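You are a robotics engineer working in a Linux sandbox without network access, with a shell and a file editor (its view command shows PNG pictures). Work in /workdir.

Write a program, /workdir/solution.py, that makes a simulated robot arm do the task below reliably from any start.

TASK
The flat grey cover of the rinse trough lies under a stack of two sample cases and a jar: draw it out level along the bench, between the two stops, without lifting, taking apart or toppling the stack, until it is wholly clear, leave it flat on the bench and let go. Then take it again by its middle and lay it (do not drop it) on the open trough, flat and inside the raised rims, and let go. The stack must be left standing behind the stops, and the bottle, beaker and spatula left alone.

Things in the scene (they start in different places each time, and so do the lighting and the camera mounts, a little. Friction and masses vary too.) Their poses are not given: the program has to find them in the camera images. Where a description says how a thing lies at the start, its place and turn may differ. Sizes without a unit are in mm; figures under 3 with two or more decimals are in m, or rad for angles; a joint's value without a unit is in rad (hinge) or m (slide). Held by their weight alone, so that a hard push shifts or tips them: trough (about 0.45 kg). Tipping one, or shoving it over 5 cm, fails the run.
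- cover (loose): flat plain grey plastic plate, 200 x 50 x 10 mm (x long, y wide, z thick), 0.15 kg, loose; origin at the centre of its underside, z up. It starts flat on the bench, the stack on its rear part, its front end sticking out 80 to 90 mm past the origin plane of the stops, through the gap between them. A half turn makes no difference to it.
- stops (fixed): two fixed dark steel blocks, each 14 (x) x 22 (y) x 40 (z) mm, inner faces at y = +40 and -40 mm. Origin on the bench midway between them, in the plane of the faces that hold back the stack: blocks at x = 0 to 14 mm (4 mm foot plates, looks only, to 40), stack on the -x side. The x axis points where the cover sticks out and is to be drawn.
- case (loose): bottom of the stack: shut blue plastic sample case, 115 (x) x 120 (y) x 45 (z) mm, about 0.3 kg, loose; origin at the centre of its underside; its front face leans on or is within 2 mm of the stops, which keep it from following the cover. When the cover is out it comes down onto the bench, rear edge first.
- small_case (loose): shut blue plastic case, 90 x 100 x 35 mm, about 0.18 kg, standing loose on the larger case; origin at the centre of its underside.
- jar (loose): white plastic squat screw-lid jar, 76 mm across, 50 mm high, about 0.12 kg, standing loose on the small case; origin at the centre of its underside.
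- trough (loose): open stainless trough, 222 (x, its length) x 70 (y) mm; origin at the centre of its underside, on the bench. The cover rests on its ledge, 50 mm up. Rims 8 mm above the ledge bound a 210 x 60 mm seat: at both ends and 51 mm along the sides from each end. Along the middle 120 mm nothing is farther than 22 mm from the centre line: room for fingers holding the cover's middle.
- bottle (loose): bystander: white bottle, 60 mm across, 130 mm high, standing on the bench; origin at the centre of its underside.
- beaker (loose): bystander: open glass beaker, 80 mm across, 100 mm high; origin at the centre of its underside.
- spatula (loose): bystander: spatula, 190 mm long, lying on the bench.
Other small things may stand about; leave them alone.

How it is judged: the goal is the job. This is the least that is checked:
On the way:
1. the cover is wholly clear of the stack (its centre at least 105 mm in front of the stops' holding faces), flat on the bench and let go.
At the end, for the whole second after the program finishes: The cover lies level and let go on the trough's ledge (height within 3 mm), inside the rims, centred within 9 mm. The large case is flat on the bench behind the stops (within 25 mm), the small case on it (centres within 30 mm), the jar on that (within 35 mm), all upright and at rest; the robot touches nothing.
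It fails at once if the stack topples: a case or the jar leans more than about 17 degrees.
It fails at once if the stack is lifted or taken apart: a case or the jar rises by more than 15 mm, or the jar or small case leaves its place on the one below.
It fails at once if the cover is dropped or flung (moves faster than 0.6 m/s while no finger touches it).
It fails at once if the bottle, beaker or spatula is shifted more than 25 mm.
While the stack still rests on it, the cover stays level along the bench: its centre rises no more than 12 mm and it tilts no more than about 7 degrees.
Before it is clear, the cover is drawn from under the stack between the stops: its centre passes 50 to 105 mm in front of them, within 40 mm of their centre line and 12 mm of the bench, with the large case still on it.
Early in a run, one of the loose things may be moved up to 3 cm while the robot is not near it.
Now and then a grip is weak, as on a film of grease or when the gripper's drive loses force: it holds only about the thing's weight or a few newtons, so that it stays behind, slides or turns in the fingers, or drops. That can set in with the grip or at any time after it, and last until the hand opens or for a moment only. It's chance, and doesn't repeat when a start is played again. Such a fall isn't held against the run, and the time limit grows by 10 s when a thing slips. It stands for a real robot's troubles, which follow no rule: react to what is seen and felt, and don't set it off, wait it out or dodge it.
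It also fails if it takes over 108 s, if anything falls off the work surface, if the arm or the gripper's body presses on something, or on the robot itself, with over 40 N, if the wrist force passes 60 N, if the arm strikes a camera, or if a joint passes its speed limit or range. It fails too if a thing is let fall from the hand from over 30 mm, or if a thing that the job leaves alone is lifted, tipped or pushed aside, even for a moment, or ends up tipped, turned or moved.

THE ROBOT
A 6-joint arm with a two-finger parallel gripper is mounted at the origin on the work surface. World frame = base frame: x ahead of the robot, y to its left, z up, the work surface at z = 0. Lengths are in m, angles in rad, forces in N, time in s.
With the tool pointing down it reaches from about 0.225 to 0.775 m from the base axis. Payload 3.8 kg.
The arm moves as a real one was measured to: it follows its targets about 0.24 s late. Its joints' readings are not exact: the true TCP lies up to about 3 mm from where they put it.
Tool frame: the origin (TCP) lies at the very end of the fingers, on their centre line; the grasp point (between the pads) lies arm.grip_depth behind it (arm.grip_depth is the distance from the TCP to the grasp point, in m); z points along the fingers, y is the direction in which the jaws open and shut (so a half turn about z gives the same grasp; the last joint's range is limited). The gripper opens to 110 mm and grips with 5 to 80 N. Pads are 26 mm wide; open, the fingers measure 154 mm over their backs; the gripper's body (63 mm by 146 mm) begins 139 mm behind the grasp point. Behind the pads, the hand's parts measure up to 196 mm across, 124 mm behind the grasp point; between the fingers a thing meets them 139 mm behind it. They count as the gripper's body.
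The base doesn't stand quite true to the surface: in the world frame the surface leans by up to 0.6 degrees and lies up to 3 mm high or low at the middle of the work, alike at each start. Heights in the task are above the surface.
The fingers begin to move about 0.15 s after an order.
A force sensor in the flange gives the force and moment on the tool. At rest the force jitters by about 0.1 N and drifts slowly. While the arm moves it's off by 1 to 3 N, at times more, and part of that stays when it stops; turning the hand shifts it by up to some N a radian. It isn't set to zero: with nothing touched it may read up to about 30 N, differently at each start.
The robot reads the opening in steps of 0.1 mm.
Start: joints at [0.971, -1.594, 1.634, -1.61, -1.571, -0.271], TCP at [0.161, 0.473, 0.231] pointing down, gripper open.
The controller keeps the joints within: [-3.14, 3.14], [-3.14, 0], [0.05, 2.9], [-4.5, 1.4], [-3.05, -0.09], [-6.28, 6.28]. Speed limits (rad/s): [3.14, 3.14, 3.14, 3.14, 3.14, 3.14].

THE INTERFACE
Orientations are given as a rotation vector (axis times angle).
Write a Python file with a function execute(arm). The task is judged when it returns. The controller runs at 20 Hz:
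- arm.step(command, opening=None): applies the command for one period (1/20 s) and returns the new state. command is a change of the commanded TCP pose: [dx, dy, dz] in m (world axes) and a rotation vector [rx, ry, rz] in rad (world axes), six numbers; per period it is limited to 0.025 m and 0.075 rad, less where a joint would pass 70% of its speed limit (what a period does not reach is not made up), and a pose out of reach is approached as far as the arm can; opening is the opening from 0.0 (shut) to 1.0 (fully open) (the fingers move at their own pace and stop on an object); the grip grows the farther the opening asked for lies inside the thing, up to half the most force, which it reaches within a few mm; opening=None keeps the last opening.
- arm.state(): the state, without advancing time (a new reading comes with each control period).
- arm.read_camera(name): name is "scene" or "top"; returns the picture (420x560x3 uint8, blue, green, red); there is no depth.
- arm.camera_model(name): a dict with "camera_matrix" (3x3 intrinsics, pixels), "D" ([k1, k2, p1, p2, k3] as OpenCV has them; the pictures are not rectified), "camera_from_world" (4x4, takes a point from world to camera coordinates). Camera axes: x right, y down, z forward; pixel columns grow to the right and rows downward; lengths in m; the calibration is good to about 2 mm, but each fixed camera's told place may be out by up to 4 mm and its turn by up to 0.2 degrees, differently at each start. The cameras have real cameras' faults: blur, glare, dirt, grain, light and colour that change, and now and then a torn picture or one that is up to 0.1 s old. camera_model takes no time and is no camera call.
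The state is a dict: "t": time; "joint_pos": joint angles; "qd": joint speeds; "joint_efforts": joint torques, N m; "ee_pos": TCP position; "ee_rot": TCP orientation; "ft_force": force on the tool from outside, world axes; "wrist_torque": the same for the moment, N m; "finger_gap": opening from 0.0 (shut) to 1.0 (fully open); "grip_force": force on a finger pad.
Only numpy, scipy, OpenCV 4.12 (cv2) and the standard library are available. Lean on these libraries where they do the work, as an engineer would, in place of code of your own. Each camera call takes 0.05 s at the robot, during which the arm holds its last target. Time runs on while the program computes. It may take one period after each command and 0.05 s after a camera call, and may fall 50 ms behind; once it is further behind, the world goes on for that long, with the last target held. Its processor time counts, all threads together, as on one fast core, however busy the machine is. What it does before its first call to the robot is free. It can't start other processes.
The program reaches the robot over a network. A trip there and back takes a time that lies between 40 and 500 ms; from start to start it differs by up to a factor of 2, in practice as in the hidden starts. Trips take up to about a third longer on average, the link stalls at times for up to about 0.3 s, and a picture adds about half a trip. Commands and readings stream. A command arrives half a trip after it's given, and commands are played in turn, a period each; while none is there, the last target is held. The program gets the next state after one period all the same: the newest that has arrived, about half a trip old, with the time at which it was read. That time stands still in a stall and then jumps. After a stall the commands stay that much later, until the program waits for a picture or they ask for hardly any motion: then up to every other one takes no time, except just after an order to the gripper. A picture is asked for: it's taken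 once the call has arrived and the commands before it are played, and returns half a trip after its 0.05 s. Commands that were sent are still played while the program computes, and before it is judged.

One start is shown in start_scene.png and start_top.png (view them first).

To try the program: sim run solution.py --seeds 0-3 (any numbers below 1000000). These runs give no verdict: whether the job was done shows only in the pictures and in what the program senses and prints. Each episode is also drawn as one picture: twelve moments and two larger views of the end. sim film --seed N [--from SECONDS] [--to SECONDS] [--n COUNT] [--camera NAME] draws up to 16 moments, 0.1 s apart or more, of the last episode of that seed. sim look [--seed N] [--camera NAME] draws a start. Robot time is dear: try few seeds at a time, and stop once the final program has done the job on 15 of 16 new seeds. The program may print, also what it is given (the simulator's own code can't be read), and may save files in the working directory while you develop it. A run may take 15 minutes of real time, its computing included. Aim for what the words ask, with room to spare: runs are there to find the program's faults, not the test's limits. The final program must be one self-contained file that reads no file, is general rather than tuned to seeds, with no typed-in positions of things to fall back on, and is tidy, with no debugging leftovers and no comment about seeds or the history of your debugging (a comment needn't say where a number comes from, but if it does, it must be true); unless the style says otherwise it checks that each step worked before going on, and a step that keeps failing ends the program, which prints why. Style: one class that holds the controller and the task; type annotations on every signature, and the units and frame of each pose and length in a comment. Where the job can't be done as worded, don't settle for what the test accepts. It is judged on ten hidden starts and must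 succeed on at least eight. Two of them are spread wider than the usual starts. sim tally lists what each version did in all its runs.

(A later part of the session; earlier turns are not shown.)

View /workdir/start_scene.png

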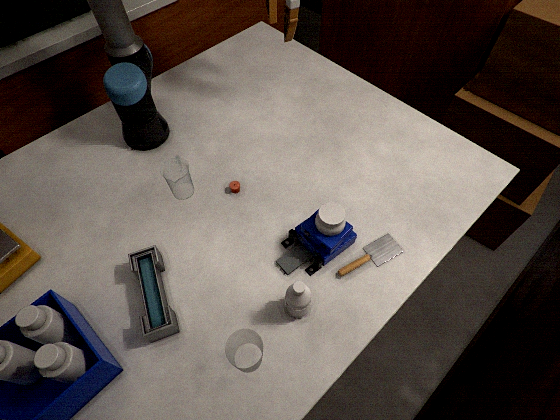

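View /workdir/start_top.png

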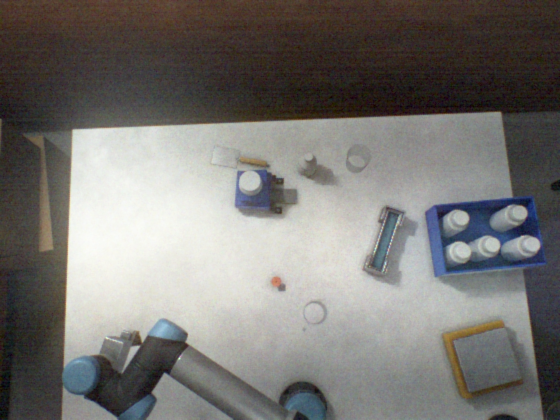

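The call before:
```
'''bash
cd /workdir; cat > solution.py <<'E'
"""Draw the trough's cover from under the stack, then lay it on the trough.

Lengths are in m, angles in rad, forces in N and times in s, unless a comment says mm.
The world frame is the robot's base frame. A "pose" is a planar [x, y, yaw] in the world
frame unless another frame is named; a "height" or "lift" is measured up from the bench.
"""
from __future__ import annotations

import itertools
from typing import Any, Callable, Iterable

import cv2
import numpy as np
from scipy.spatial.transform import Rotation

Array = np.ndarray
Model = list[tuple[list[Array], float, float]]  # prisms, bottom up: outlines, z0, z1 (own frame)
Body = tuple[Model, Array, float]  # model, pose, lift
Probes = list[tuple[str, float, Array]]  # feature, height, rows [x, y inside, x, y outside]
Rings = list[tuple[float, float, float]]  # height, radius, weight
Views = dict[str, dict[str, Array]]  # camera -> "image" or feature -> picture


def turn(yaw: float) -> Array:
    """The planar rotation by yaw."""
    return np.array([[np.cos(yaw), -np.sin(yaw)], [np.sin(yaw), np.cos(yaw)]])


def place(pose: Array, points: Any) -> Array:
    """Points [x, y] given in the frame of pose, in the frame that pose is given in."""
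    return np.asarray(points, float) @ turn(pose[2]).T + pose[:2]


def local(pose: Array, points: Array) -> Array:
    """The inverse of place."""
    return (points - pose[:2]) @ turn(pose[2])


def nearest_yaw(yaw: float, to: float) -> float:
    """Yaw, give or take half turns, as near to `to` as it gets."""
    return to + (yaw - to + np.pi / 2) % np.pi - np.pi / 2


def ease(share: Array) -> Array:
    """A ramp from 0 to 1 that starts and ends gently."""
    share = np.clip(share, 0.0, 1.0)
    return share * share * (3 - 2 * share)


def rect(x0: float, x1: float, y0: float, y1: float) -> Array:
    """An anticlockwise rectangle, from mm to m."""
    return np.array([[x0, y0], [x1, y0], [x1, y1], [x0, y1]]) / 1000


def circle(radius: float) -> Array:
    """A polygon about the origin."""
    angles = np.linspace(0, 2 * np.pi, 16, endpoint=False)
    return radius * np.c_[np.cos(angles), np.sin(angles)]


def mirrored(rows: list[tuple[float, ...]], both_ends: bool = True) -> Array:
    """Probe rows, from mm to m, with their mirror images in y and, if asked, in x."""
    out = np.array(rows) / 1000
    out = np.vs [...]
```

View /workdir/z.png

```text
0 c179 -20  drawing to 136 mm, swung by 0 deg; room 98 mm to bystanders and 100 mm to the trough op 0.080 h 0.073 g2 o2 1.1 0.3 0.0
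1 c179 -2  drawing to 136 mm, swung by 16 deg; room 26 mm to bystanders and 100 mm to the trough op 0.080 h 0.073 g2 o1 1.3 0.5 0.0
2 c179 -12  drawing to 136 mm, swung by 0 deg; room 42 mm to bystanders and 100 mm to the trough op 0.080 h 0.073 g2 o3 1.2 0.4 0.0
3 c179 -1  drawing to 136 mm, swung by 22 deg; room 88 mm to bystanders and 100 mm to the trough op 0.080 h 0.073 g1 o2 1.3 0.3 0.0
4 c179 -5  drawing to 136 mm, swung by 8 deg; room 15 mm to bystanders and 100 mm to the trough op 0.080 h 0.073 g2 o3 1.3 0.5 0.0
5 c179 -15  drawing to 136 mm, swung by 0 deg; room 42 mm to bystanders and 100 mm to the trough op 0.080 h 0.073 g2 o2 1.2 0.3 0.0
6 c179 -13  drawing to 136 mm, swung by 0 deg; room 83 mm to bystanders and 100 mm to the trough op 0.080 h 0.073 g2 o2 1.2 0.4 0.0
7 c179 -4  drawing to 136 mm, swung by 14 deg; room 75 mm to bystanders and 100 mm to the trough op 0.080 h 0.073 g1 o3 1.2 0.4 0.0
8 c179 -8  drawing to 113 mm, swung by -8 deg; room 16 mm to bystanders and 100 mm to the trough op 0.080 h 0.155 g2 o4 1.0 0.4 0.0
9 c179 -13  drawing to 136 mm, swung by -12 deg; room 16 mm to bystanders and 33 mm to the trough op 0.080 h 0.073 g1 o4 1.2 0.3 0.0
10 c179 -17  drawing to 113 mm, swung by -4 deg; room 100 mm to bystanders and 5 mm to the trough op 0.080 h 0.155 g2 o2 1.3 0.4 0.0
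11 c179 -9  drawing to 136 mm, swung by 20 deg; room 15 mm to bystanders and 100 mm to the trough op 0.080 h 0.073 g2 o4 1.2 0.4 0.0
12 c179 -17  drawing to 113 mm, swung by 0 deg; room 20 mm to bystanders and 100 mm to the trough op 0.080 h 0.155 g2 o4 1.2 0.4 0.0
13 c179 -22  drawing to 136 mm, swung by 0 deg; room 46 mm to bystanders and 100 mm to the trough op 0.080 h 0.073 g2 o2 1.1 0.3 0.0
14 c179 -7  drawing to 136 mm, swung by 0 deg; room 97 mm to bystanders and 100 mm to the trough op 0.080 h 0.073 g1 o2 1.0 0.3 0.0
15 c179 -14  drawing to 120 mm, swung by -22 deg; room 17 mm to bystanders and -1 mm to the trough op 0.080 h 0.073 g1 o3 1.1 0.4 0.0
16 c179 -15  drawing to 136 mm, swung by 0 deg; room 18 mm to bystanders and 100 mm to the trough op 0.080 h 0.073 g1 o3 1.0 0.3 0.0
17 c179 -13  drawing to 120 mm, swung by 16 deg; room 14 mm to bystanders and 100 mm to the trough op 0.080 h 0.073 g1 o1 1.1 0.3 0.0
18 c179 -19  drawing to 136 mm, swung by 0 deg; room 22 mm to bystanders and 100 mm to the trough op 0.077 h 0.073 g2 o2 1.1 0.4 0.0
19 c179 -15  drawing to 136 mm, swung by 0 deg; room 35 mm to bystanders and 100 mm to the trough op 0.080 h 0.073 g2 o3 1.2 0.4 0.0
20 s106 -9  drawing to 113 mm, swung by -20 deg; room 11 mm to bystanders and 100 mm to the trough op 0.080 h 0.155 g2 o2 1.1 0.3 0.0
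21 s112 -20  drawing to 136 mm, swung by 20 deg; room 15 mm to bystanders and 100 mm to the trough op 0.080 h 0.073 g1 o2 1.1 0.3 0.0
22 s116 -18  drawing to 136 mm, swung by 0 deg; room 26 mm to bystanders and 100 mm to the trough op 0.080 h 0.073 g1 o3 1.1 0.4 0.0
23 s121 -13  drawing to 113 mm, swung by -16 deg; room 2 mm to bystanders and 100 mm to the trough op 0.064 h 0.155 g2 o1 1.2 0.4 0.0
24 s122 -10  drawing to 113 mm, swung by -6 deg; room 71 mm to bystanders and 6 mm to the trough op 0.080 h 0.155 g1 o3 1.1 0.3 0.0
25 s123 -18  drawing to 136 mm, swung by 0 deg; room 23 mm to bystanders and 100 mm to the trough op 0.080 h 0.073 g2 o5 1.1 0.3 0.0
26 s124 -8  drawing to 128 mm, swung by -26 deg; room -0 mm to bystanders and 100 mm to the trough op 0.080 h 0.115 g2 o4 1.2 0.3 0.0
27 s128 -14  drawing to 136 mm, swung by 0 deg; room 83 mm to bystanders and 100 mm to the trough op 0.080 h 0.073 g2 o4 1.2 0.3 0.0
28 s132 -7  drawing to 136 mm, swung by 0 deg; room 88 mm to bystanders and 100 mm to the trough op 0.080 h 0.073 g2 o2 1.2 0.4 0.0
29 s138 -8  drawing to 120 mm, swung by -8 deg; room 13 mm to bystanders and 100 mm to the trough op 0.080 h 0.105 g2 o2 1.1 0.3 0.0
30 s139 -11  drawing to 128 mm, swung by 2 deg; room 17 mm to bystanders and -12 mm to the trough op 0.074 h 0.073 g1 o2 1.1 0.3 0.0
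31 s140 -11  drawing to 136 mm, swung by 0 deg; room 62 mm to bystanders and 100 mm to the trough op 0.080 h 0.073 g1 o2 1.1 0.3 0.0
32 s144 -16  drawing to 136 mm, swung by 0 deg; room 58 mm to bystanders and 100 mm to the trough op 0.080 h 0.073 g2 o3 1.1 0.3 0.0
33 s148 -9  drawing to 120 mm, swung by -14 deg; room 13 mm to bystanders and 100 mm to the trough op 0.065 h 0.155 g2 o2 1.2 0.4 0.0
34 s152 -11  drawing to 128 mm, swung by 0 deg; room 39 mm to bystanders and 17 mm to the trough op 0.080 h 0.073 g2 o2 1.1 0.3 0.0
35 s156 -18  drawing to 136 mm, swung by 0 deg; room 30 mm to bystanders and 100 mm to the trough op 0.080 h 0.073 g2 o2 1.0 0.4 0.0
```

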